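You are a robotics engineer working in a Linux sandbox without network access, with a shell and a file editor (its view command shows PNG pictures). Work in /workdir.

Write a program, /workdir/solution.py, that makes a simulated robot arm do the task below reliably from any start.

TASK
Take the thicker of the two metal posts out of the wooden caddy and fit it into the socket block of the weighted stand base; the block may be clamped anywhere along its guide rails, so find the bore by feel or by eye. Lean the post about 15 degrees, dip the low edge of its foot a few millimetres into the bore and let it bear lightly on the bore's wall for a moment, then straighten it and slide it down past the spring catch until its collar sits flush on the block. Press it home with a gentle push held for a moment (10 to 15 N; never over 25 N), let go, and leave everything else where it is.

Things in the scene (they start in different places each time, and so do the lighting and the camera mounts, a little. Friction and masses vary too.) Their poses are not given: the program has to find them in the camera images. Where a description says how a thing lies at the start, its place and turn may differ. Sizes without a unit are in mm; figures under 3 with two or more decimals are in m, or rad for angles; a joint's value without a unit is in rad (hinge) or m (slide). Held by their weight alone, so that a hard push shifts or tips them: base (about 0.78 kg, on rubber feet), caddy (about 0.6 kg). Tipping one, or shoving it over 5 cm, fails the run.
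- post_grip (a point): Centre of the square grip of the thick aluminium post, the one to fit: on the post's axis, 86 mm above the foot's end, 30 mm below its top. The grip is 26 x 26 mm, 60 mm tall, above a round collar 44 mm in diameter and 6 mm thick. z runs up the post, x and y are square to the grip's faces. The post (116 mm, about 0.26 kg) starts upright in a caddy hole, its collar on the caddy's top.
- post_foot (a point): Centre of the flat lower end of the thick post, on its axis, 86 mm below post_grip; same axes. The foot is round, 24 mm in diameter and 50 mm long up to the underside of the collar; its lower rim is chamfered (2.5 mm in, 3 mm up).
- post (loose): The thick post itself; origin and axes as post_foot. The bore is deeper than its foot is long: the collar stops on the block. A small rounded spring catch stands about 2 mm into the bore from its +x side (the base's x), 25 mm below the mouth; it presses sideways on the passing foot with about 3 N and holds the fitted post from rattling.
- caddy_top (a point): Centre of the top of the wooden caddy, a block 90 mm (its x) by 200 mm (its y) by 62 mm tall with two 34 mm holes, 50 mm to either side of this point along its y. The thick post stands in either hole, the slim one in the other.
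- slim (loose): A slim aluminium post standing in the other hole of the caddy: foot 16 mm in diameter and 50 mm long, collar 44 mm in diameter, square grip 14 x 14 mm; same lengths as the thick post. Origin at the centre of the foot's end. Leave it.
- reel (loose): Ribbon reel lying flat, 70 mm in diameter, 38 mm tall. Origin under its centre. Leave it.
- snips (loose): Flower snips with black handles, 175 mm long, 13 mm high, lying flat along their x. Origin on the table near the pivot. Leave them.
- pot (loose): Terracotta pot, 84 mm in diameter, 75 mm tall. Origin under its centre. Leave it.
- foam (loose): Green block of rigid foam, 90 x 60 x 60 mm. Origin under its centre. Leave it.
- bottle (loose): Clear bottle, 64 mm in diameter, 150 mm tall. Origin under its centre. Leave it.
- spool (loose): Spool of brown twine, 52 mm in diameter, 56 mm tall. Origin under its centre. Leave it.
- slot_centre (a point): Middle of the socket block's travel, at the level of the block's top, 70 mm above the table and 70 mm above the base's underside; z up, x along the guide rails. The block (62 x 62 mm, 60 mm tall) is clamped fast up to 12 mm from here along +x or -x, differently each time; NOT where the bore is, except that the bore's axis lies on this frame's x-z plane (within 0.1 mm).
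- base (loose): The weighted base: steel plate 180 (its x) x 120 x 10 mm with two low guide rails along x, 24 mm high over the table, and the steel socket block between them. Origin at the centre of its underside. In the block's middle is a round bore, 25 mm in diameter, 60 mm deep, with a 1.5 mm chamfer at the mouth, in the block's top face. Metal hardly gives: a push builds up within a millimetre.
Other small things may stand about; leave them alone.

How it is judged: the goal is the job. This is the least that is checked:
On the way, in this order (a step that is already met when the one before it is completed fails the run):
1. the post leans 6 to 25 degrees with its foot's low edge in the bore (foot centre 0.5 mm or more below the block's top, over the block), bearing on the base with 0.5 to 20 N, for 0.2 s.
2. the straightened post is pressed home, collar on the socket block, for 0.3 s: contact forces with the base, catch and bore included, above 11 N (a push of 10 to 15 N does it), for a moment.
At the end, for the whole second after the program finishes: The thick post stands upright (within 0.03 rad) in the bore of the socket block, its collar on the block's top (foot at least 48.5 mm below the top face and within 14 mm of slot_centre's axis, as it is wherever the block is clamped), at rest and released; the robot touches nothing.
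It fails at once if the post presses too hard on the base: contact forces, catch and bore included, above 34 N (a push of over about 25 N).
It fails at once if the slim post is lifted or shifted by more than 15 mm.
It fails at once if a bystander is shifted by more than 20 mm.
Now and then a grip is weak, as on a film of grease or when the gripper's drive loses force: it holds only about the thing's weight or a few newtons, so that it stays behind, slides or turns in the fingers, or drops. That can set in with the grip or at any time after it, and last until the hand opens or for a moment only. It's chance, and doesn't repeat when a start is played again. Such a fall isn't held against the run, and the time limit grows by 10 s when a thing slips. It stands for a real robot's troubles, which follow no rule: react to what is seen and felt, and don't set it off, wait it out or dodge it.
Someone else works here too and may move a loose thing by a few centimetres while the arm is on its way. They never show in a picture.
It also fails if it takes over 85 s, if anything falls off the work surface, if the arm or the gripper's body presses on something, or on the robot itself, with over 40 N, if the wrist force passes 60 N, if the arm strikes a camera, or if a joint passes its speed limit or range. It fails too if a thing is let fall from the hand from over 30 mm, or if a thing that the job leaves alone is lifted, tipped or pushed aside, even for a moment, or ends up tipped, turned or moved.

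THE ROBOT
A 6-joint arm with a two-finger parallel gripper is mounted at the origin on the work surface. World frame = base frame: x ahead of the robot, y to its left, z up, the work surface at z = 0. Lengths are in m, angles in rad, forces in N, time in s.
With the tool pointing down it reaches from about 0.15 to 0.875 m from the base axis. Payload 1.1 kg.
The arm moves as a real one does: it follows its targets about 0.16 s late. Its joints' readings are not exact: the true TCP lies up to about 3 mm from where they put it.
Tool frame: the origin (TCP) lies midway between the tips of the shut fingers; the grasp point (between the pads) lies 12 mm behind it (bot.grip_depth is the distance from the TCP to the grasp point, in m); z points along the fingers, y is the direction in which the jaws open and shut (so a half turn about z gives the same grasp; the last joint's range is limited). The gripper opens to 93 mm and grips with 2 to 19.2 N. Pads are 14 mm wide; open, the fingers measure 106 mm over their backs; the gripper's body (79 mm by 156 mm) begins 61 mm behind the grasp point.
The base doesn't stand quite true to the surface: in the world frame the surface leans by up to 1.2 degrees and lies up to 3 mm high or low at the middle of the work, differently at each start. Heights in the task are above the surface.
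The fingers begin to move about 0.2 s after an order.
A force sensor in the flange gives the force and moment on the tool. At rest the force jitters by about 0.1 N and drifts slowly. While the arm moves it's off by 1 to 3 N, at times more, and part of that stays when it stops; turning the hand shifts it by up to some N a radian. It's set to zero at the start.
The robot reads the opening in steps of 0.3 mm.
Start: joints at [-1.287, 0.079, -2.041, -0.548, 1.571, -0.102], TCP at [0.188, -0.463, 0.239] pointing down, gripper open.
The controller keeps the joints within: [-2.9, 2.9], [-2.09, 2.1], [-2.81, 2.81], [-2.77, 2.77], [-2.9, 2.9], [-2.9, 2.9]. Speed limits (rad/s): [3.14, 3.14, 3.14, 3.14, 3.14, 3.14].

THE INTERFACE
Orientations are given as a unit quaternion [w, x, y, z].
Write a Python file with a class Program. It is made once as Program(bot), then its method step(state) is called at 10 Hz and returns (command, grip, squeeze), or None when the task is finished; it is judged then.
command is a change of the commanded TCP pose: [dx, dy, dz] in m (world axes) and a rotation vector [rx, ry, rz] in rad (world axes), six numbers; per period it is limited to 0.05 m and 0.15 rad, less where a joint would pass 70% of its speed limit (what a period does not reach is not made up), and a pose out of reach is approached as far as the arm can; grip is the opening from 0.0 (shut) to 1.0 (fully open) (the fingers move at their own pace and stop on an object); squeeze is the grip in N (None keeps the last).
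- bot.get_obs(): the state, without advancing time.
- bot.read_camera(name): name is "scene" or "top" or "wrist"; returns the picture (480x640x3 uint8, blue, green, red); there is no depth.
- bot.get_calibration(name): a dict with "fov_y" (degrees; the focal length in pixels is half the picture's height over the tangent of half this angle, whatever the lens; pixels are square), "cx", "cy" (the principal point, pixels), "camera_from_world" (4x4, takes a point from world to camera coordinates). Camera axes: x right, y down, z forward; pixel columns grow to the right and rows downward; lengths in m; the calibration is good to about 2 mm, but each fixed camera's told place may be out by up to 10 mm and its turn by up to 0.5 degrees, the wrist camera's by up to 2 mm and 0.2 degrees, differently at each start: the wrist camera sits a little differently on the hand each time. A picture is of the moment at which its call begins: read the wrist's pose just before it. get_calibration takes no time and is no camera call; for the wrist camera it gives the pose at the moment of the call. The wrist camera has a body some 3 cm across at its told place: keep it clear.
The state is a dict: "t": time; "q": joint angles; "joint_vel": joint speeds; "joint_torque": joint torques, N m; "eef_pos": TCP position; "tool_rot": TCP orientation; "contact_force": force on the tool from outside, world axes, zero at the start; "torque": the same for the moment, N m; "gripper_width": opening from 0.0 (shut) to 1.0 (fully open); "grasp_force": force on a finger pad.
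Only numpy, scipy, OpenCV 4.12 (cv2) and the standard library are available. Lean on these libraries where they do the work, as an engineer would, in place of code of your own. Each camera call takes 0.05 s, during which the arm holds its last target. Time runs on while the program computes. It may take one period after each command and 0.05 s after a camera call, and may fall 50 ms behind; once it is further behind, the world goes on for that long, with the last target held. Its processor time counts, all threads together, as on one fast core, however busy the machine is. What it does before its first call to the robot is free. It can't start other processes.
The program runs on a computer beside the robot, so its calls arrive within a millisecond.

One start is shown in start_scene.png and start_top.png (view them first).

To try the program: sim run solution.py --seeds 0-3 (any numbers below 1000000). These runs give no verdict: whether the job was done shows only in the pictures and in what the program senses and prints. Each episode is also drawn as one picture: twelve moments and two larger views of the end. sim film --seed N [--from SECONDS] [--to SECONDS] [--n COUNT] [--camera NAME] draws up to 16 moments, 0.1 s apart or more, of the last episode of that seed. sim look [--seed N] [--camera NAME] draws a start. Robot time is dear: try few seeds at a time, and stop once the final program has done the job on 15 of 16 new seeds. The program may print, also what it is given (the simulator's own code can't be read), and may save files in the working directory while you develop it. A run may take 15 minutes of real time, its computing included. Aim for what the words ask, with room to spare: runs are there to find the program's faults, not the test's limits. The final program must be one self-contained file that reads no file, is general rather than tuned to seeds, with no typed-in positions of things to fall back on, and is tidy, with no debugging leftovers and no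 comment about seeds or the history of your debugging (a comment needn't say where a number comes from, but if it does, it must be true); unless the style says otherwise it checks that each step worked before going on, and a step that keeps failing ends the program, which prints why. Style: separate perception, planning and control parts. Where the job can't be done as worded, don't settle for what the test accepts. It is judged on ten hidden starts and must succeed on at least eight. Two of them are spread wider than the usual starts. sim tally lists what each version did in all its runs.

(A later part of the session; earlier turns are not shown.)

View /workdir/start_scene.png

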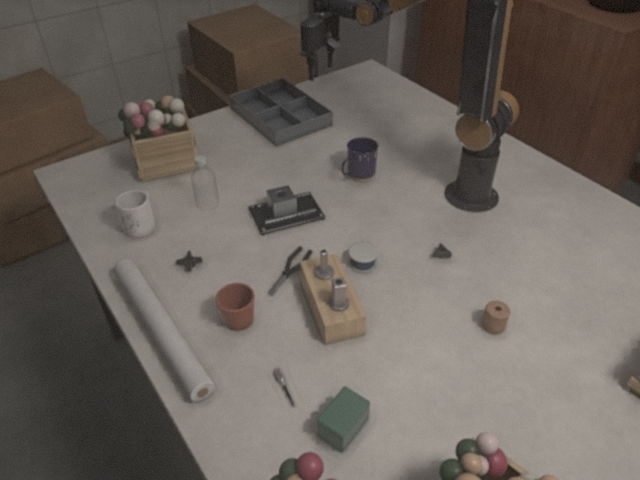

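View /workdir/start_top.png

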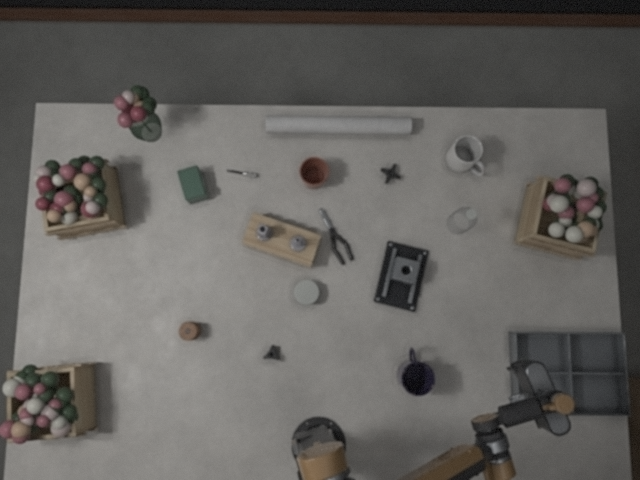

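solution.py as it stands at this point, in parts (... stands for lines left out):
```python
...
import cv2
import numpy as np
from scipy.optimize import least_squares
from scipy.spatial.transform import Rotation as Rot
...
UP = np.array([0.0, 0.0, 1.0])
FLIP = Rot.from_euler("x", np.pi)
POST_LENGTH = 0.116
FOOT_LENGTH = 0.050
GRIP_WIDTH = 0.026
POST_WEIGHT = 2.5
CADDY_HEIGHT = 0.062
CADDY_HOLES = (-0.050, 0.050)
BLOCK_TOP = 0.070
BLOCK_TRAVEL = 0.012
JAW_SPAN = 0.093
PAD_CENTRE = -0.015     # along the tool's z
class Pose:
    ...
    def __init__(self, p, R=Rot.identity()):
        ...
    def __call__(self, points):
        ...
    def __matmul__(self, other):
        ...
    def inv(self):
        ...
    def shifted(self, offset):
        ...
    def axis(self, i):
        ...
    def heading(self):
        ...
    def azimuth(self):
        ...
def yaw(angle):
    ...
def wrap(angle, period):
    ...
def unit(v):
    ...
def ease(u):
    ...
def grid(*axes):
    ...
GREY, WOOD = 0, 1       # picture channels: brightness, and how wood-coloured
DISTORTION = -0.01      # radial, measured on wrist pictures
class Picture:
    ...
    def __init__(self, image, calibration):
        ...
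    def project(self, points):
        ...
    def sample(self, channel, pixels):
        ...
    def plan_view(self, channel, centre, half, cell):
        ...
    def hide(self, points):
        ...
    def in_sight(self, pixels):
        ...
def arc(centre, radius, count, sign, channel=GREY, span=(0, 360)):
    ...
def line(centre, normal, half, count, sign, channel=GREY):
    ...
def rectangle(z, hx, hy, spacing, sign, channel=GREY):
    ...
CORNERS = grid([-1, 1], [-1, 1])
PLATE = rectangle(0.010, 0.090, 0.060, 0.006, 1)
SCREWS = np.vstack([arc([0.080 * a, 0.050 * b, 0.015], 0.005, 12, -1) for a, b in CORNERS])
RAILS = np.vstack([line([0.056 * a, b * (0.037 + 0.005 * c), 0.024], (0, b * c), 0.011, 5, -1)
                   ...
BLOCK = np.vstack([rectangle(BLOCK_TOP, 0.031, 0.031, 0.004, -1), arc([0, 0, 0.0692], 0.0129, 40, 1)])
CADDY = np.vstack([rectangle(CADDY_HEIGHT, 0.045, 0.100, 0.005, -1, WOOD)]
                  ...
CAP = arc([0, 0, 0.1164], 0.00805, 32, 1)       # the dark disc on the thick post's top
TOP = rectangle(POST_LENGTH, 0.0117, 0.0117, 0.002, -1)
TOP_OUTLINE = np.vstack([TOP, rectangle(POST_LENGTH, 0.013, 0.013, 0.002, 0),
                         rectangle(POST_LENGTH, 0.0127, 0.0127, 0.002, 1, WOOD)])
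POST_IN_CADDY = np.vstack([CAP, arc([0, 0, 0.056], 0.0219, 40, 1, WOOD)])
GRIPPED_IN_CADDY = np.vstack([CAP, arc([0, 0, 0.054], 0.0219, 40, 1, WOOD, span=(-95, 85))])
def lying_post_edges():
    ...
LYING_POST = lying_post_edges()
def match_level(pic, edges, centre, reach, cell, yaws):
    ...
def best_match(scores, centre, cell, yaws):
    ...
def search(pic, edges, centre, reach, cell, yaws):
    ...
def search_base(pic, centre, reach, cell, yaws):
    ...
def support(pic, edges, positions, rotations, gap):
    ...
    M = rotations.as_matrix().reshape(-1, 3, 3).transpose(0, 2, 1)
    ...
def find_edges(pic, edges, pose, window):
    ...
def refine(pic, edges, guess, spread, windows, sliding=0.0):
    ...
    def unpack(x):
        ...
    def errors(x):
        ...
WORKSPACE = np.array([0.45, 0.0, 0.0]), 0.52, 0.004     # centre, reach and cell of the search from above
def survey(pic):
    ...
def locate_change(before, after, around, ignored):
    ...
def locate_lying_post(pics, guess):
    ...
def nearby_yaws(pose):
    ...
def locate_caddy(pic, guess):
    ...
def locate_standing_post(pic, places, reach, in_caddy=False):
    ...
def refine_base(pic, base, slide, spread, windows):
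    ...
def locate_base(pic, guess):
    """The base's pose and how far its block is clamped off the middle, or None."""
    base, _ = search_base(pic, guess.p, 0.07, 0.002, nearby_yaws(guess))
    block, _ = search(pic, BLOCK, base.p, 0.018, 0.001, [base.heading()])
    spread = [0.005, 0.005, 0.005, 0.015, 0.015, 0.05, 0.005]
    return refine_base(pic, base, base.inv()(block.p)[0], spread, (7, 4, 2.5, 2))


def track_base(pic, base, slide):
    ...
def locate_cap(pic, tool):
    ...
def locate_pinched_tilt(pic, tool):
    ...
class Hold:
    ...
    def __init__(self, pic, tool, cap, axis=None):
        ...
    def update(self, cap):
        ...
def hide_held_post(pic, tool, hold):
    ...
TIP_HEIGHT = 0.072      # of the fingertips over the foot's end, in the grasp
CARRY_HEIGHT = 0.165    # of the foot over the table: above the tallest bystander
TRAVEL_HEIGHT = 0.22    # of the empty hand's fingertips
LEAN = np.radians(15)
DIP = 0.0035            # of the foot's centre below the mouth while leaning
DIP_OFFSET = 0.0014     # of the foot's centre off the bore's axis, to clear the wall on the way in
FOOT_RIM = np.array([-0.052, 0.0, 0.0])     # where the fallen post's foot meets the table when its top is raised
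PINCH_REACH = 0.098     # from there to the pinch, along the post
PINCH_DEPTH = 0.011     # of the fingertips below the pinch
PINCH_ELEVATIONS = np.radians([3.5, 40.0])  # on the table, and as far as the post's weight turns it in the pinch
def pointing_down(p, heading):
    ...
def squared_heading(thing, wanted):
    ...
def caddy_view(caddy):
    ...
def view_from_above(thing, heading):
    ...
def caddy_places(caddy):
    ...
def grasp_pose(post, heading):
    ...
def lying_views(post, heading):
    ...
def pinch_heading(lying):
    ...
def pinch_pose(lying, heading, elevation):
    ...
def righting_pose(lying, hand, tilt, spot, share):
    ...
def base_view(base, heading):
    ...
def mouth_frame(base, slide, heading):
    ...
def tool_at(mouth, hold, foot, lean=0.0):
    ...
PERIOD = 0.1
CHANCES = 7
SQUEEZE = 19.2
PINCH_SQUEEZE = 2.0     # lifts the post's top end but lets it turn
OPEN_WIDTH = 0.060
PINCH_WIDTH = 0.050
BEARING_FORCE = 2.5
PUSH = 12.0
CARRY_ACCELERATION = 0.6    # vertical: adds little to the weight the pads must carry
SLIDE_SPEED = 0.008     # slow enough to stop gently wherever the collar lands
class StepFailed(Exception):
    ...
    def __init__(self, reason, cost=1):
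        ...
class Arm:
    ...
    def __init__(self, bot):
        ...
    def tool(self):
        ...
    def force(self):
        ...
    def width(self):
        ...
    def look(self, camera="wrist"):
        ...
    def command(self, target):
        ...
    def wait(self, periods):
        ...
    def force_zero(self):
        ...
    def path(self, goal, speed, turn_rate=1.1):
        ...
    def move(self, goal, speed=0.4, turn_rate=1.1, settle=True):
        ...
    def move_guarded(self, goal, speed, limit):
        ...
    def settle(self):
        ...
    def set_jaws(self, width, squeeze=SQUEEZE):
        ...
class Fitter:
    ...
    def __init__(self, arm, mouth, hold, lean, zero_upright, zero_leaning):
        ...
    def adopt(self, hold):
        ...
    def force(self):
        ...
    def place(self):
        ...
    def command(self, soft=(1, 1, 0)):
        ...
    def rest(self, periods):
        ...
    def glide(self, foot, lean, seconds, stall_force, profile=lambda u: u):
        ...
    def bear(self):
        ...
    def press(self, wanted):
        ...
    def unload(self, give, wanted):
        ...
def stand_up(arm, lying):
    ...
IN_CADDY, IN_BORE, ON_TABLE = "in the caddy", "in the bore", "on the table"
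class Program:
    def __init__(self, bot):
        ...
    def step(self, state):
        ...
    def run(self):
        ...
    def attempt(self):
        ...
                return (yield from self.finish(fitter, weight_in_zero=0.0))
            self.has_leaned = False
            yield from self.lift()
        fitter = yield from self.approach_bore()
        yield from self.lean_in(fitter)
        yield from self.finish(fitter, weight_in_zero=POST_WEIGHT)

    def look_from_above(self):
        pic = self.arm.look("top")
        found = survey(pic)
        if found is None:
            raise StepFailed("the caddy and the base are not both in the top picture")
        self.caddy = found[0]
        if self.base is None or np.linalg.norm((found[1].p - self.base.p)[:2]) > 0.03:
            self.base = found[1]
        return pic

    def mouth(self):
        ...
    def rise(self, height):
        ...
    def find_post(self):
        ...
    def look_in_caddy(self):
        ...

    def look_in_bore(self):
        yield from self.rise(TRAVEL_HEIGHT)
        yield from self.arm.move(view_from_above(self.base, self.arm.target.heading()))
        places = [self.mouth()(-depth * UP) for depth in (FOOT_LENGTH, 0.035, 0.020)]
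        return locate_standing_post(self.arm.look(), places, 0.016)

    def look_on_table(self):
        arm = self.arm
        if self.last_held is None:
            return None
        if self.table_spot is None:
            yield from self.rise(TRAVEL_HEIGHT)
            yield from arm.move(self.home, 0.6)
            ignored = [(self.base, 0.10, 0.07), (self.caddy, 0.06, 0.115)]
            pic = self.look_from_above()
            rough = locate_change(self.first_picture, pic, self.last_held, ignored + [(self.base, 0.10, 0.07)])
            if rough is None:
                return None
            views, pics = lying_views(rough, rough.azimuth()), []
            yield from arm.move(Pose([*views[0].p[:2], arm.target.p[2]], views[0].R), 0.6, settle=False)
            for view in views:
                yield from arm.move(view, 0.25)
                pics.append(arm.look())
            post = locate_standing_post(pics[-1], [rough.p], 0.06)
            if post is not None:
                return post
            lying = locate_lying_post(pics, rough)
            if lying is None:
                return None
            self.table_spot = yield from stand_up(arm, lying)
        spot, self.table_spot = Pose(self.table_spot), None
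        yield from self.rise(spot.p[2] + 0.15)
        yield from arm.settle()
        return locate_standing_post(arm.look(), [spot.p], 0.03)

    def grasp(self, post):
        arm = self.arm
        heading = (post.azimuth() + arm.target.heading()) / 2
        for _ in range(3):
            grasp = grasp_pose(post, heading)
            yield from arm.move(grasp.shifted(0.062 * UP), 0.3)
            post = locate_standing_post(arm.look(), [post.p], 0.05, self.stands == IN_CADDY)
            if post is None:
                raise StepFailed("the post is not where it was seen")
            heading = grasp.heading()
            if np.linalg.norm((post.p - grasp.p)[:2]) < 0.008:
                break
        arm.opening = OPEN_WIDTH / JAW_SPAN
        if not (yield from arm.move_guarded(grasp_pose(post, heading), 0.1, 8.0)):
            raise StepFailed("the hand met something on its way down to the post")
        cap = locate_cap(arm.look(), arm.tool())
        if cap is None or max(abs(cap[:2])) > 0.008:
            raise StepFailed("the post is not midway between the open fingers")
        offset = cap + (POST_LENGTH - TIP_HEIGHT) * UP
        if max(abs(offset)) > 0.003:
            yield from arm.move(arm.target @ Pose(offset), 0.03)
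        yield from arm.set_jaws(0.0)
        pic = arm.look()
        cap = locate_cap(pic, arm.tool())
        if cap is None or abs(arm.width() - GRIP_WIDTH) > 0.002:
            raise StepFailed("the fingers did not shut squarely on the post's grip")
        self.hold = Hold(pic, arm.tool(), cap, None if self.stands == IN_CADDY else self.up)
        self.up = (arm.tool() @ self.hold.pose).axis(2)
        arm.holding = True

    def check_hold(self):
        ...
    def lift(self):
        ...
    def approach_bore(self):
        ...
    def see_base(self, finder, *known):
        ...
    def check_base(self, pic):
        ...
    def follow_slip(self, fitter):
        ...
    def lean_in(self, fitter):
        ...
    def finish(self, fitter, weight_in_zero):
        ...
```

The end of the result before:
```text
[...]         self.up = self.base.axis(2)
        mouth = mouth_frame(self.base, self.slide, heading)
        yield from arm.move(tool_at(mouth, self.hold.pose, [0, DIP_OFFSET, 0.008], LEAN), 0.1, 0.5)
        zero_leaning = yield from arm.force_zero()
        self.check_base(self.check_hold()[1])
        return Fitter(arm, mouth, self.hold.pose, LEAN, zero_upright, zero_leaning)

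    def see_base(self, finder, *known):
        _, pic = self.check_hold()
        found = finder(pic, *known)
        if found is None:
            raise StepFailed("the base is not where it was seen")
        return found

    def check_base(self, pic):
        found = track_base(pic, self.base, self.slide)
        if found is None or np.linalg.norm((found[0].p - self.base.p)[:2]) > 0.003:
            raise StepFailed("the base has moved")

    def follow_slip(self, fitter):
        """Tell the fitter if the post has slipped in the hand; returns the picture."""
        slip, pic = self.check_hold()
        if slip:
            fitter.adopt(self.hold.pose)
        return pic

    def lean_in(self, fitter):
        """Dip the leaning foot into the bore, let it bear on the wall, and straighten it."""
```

```bash
cd /workdir; python3 - <<'E'
s=open('solution.py').read()
s=s.replace("search_base(pic, guess.p, 0.07,","search_base(pic, guess.p, 0.09,")
s=s.replace("from the hand","from the hand")
s=s.replace('''    def look_on_table(self):
''','''    def look_on_table(self):
        """Find the fallen post by what has changed in the top picture, and stand it up."""
''').replace('''    def grasp(self, post):
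''','''    def grasp(self, post):
        """Grip the standing post, looking again on the way down, and measure how it sits in the hand."""
''').replace('''    def look_from_above(self):
''','''    def look_from_above(self):
        """Find the caddy and the base roughly; a close sighting of the base is kept if it still agrees."""
''')
open('solution.py','w').write(s)
E
sim run solution.py --seeds 100-115 | grep -v "drawn\|printed"
```

```text
seed 100: ran (34.25 s, 0.7 s of it while the program computed)
  peaks (forces smoothed over 0.04 s; joint_speed as a share of its limit): {'wrist_N': 12.11, 'joint_speed': 0.24}
    The post is fitted.
seed 101: ran (36.28 s, 0.82 s of it while the program computed)
  peaks (forces smoothed over 0.04 s; joint_speed as a share of its limit): {'wrist_N': 14.38, 'joint_speed': 0.32}
    The post is fitted.
seed 102: ran (34.48 s, 0.72 s of it while the program computed)
  peaks (forces smoothed over 0.04 s; joint_speed as a share of its limit): {'wrist_N': 13.88, 'joint_speed': 0.36}; upsets: ['base was moved 26 mm at 9.8 s']
    The post is fitted.
seed 103: ran (36.91 s, 0.66 s of it while the program computed)
  peaks (forces smoothed over 0.04 s; joint_speed as a share of its limit): {'wrist_N': 13.13, 'joint_speed': 0.37}; upsets: ['base was moved 18 mm at 11.8 s']
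    The post is fitted.
seed 104: ran (35.58 s, 0.82 s of it while the program computed)
  peaks (forces smoothed over 0.04 s; joint_speed as a share of its limit): {'wrist_N': 12.29, 'joint_speed': 0.38}
    The post is fitted.
seed 105: ran (35.39 s, 0.64 s of it while the program computed)
  peaks (forces smoothed over 0.04 s; joint_speed as a share of its limit): {'wrist_N': 11.82, 'joint_speed': 0.25}; upsets: ['base was moved 29 mm at 10.3 s']
    The post is fitted.
seed 106: ran (35.7 s, 0.65 s of it while the program computed)
  peaks (forces smoothed over 0.04 s; joint_speed as a share of its limit): {'wrist_N': 12.77, 'joint_speed': 0.35}
    The post is fitted.
seed 107: ran (34.73 s, 0.78 s of it while the program computed)
  peaks (forces smoothed over 0.04 s; joint_speed as a share of its limit): {'wrist_N': 13.36, 'joint_speed': 0.29}
    The post is fitted.
seed 108: ran (35.48 s, 0.82 s of it while the program computed)
  peaks (forces smoothed over 0.04 s; joint_speed as a share of its limit): {'wrist_N': 13.41, 'joint_speed': 0.35}; upsets: ['base was moved 27 mm at 10.8 s']
    The post is fitted.
seed 109: ran (43.15 s, 0.7 s of it while the program computed)
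  peaks (forces smoothed over 0.04 s; joint_speed as a share of its limit): {'wrist_N': 13.25, 'joint_speed': 0.29}
    The post is fitted.
seed 110: ran (36.31 s, 0.86 s of it while the program computed)
  peaks (forces smoothed over 0.04 s; joint_speed as a share of its limit): {'wrist_N': 11.32, 'joint_speed': 0.31}
    The post is fitted.
seed 111: ran (40.46 s, 0.71 s of it while the program computed)
  peaks (forces smoothed over 0.04 s; joint_speed as a share of its limit): {'wrist_N': 11.74, 'joint_speed': 0.36}
    The post is fitted.
seed 112: ran (34.03 s, 0.78 s of it while the program computed)
  peaks (forces smoothed over 0.04 s; joint_speed as a share of its limit): {'wrist_N': 12.13, 'joint_speed': 0.29}
    The post is fitted.
seed 113: ran (34.9 s, 0.85 s of it while the program computed)
  peaks (forces smoothed over 0.04 s; joint_speed as a share of its limit): {'wrist_N': 13.97, 'joint_speed': 0.29}
    The post is fitted.
seed 114: ran (37.29 s, 0.64 s of it while the program computed)
  peaks (forces smoothed over 0.04 s; joint_speed as a share of its limit): {'wrist_N': 11.94, 'joint_speed': 0.35}
    The post is fitted.
seed 115: ran (36.38 s, 0.92 s of it while the program computed)
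  peaks (forces smoothed over 0.04 s; joint_speed as a share of its limit): {'wrist_N': 13.23, 'joint_speed': 0.32}
    The post is fitted.
16 run
```

```bash
cd /workdir; cat > dev/v.py <<'E'
import cv2,glob,os,subprocess,numpy as np
W=[];D=[]
for s in range(100,116):
    f=max(glob.glob(f'pics/film_*_{s}.png'),key=os.path.getmtime); im=cv2.imread(f)
    W.append(cv2.resize(im[695:1125,60:490],(480,480)))
    p=subprocess.run(f'sim look --seed {s} --camera top',shell=True,capture_output=True,text=True).stdout.split()[-1]
    a=cv2.resize(cv2.imread(p),(600,450),interpolation=cv2.INTER_AREA); b=im[675:1125,600:1200]
    ga,gb=(cv2.cvtColor(x,cv2.COLOR_BGR2GRAY) for x in (a,b))
    D.append(cv2.resize(np.dstack([gb,gb,ga])[90:390,110:510],(480,360)))
cv2.imwrite('dev/m.png',np.vstack([np.hstack(W[i:i+4]) for i in range(0,16,4)]))
cv2.imwrite('dev/m2.png',np.vstack([np.hstack(D[i:i+4]) for i in range(0,16,4)]))
E
python3 dev/v.py; sim film --seed 109 --from 26 --to 42 --n 8 --camera wrist; cp $(ls -t pics/part*|head -1) dev/m3.png; sim tally | tail -5
```

View /workdir/dev/m.png

View /workdir/dev/m2.png

View /workdir/dev/m3.png

```text
picture: /workdir/pics/part_7_109.png
version 11, dev/tw.py: 2 runs, on seeds 25-26; peak wrist force 14 N, highest fall 0 mm, largest shift of a thing to be left alone 0 mm
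version 12, dev/tw.py: 1 runs, on seeds 27; peak wrist force 16 N, highest fall 0 mm, largest shift of a thing to be left alone 0 mm
version 13, dev/td.py: 1 runs, on seeds 28; peak wrist force 4 N, highest fall 133 mm, largest shift of a thing to be left alone 2 mm
version 14, dev/td.py: 3 runs, on seeds 28-30; peak wrist force 15 N, highest fall 141 mm, largest shift of a thing to be left alone 15 mm
version 15, solution.py as it stands: 16 runs, on seeds 100-115; peak wrist force 14 N, highest fall 0 mm, largest shift of a thing to be left alone 0 mm
```

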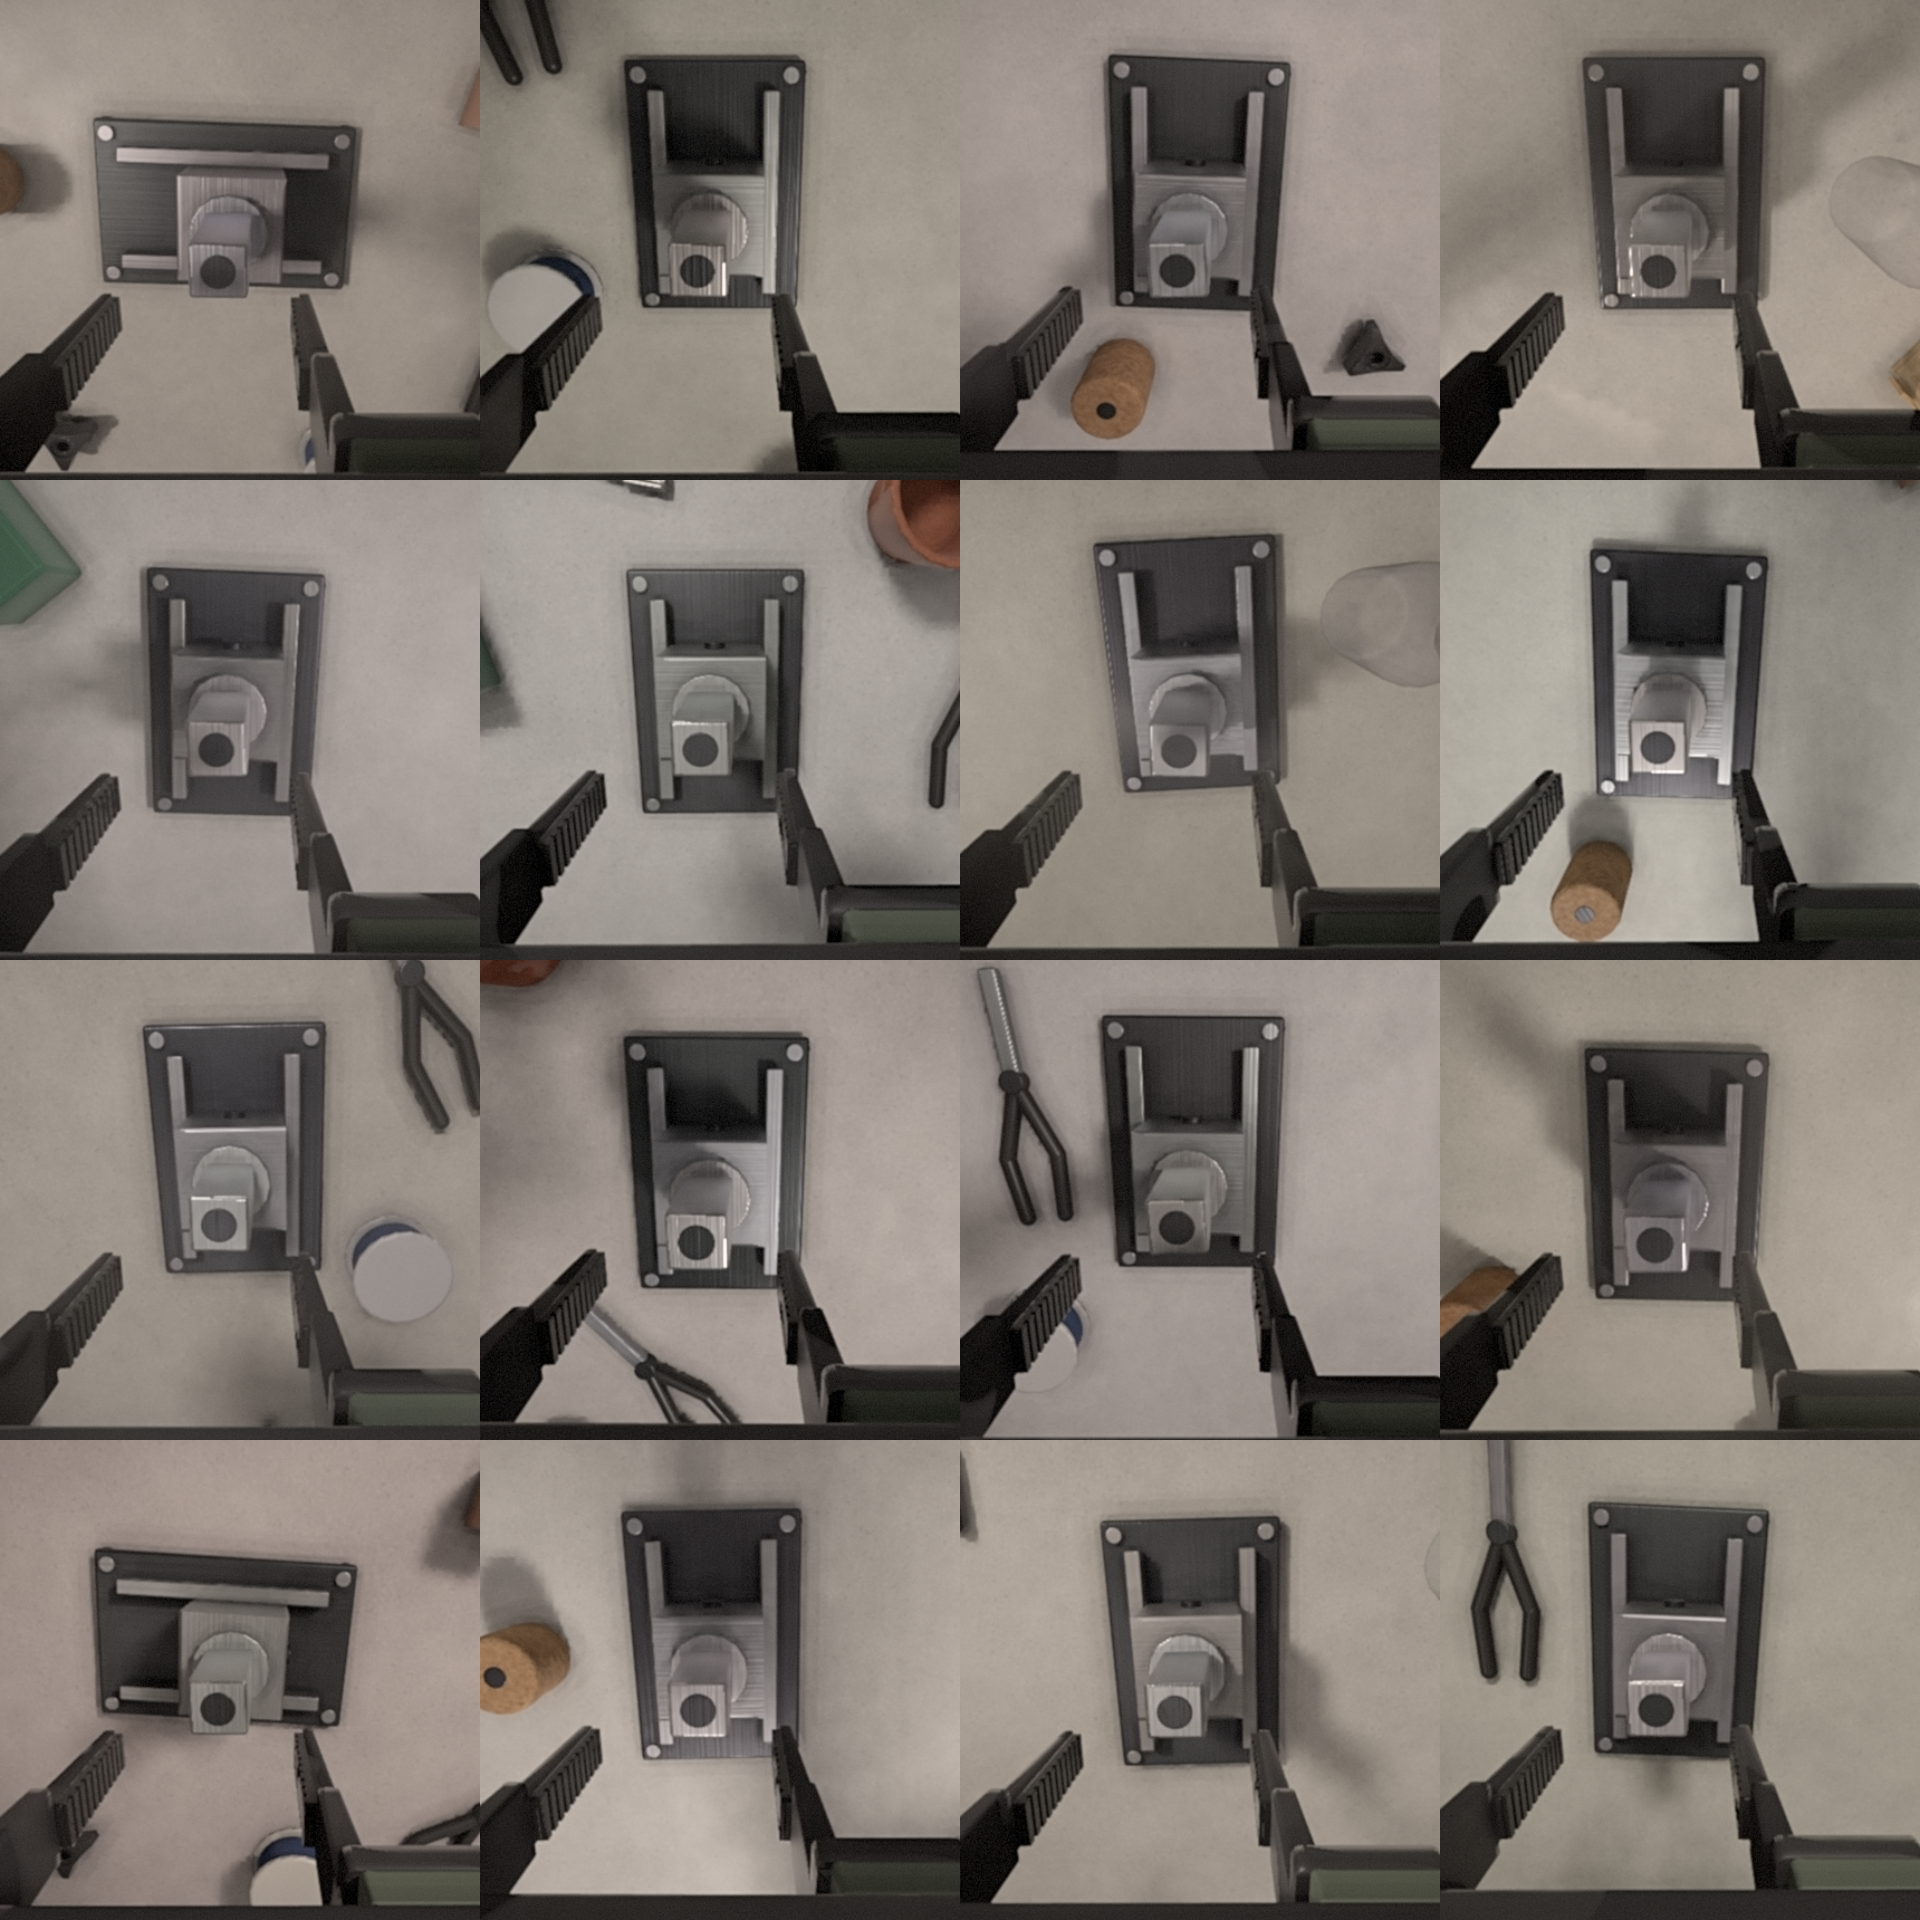

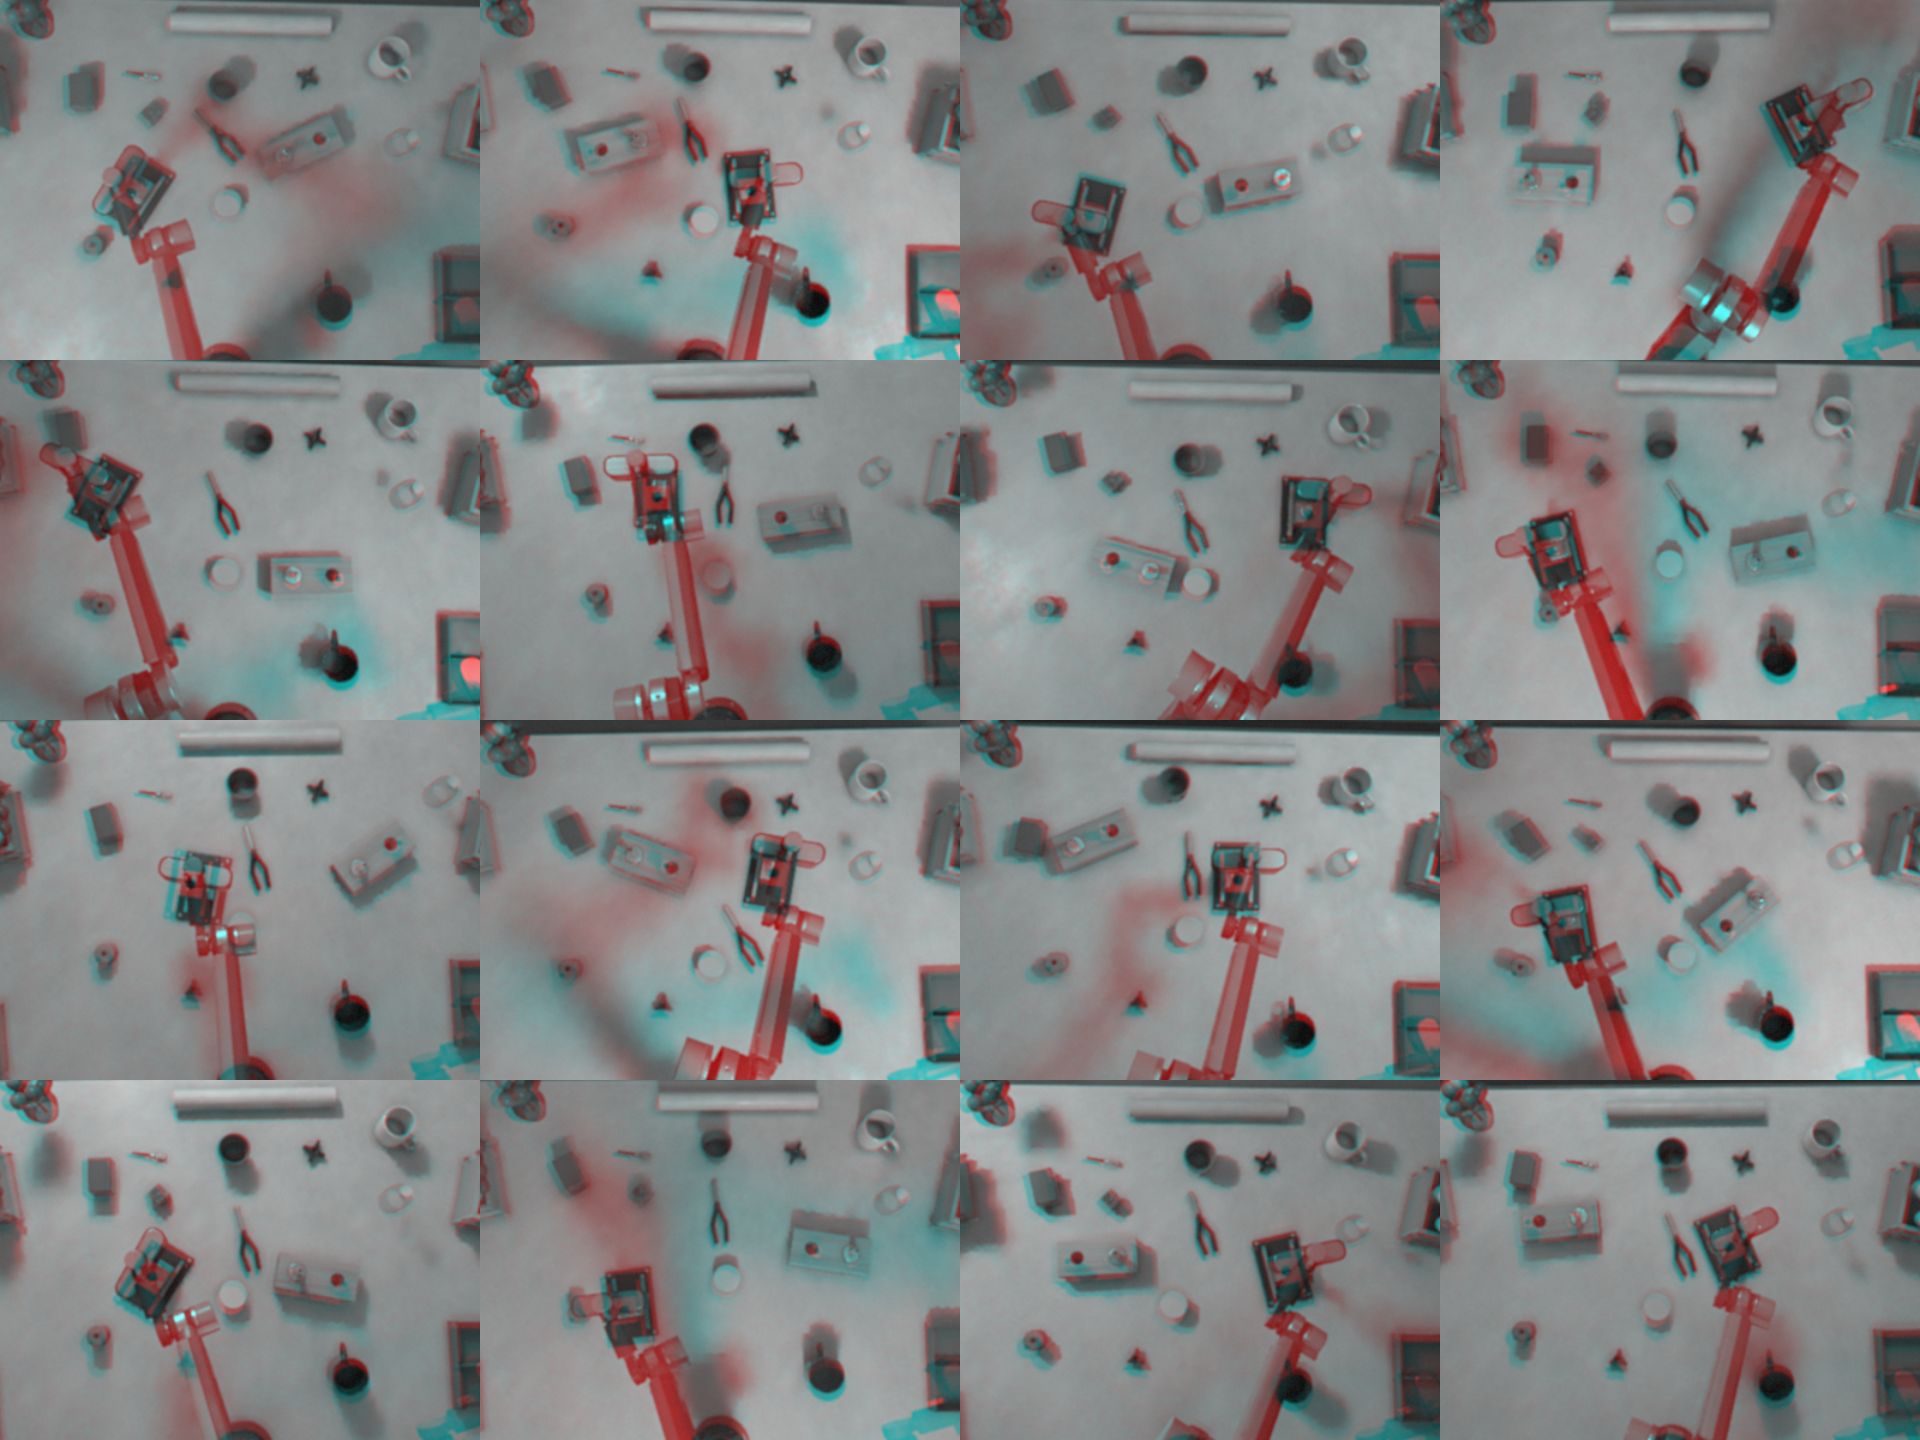

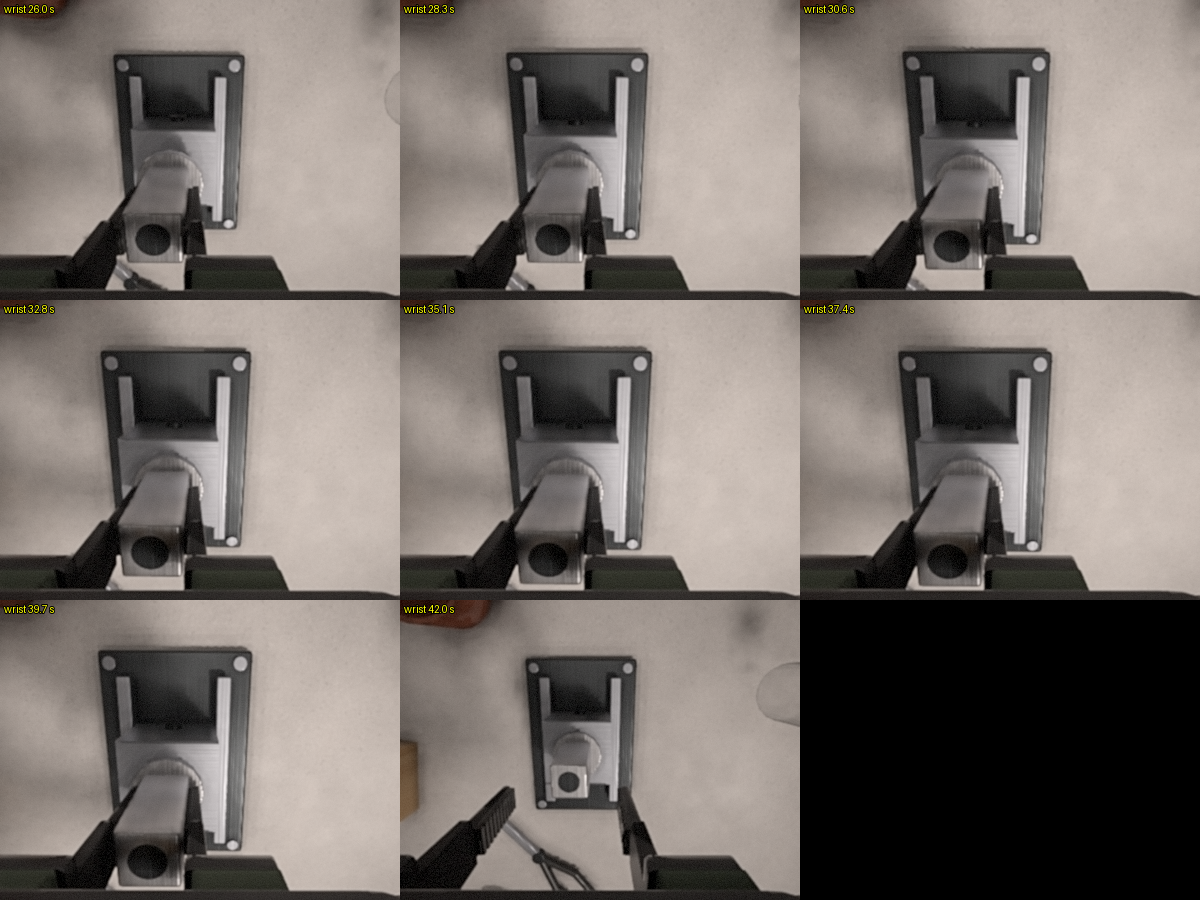

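```bash
cd /workdir; rm -rf __pycache__; sim tally; grep -n "open(\|pickle\|seed" solution.py; wc -l solution.py
```

```text
versions 1-3: 6 runs
version 4, dev/t.py: 4 runs, on seeds 0-3; peak wrist force 13 N, highest fall 0 mm, largest shift of a thing to be left alone 0 mm
version 5, dev/t.py: 6 runs, on seeds 1-6; peak wrist force 12 N, highest fall 0 mm, largest shift of a thing to be left alone 0 mm
version 6, dev/t.py: 10 runs, on seeds 7-16; peak wrist force 16 N, highest fall 0 mm, largest shift of a thing to be left alone 0 mm
version 7, dev/td.py: 3 runs, on seeds 20-22; peak wrist force 3 N, highest fall 132 mm, largest shift of a thing to be left alone 0 mm
version 8, dev/td.py: 3 runs, on seeds 22-24; peak wrist force 48 N, highest fall 132 mm, largest shift of a thing to be left alone 41 mm
version 9, dev/td.py: 2 runs, on seeds 22-23; peak wrist force 27 N, highest fall 124 mm, largest shift of a thing to be left alone 7 mm
version 10, dev/td.py: 3 runs, on seeds 22-24; peak wrist force 14 N, highest fall 143 mm, largest shift of a thing to be left alone 46 mm
version 11, dev/tw.py: 2 runs, on seeds 25-26; peak wrist force 14 N, highest fall 0 mm, largest shift of a thing to be left alone 0 mm
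version 12, dev/tw.py: 1 runs, on seeds 27; peak wrist force 16 N, highest fall 0 mm, largest shift of a thing to be left alone 0 mm
version 13, dev/td.py: 1 runs, on seeds 28; peak wrist force 4 N, highest fall 133 mm, largest shift of a thing to be left alone 2 mm
version 14, dev/td.py: 3 runs, on seeds 28-30; peak wrist force 15 N, highest fall 141 mm, largest shift of a thing to be left alone 15 mm
version 15, solution.py as it stands: 16 runs, on seeds 100-115; peak wrist force 14 N, highest fall 0 mm, largest shift of a thing to be left alone 0 mm
1040 solution.py
```

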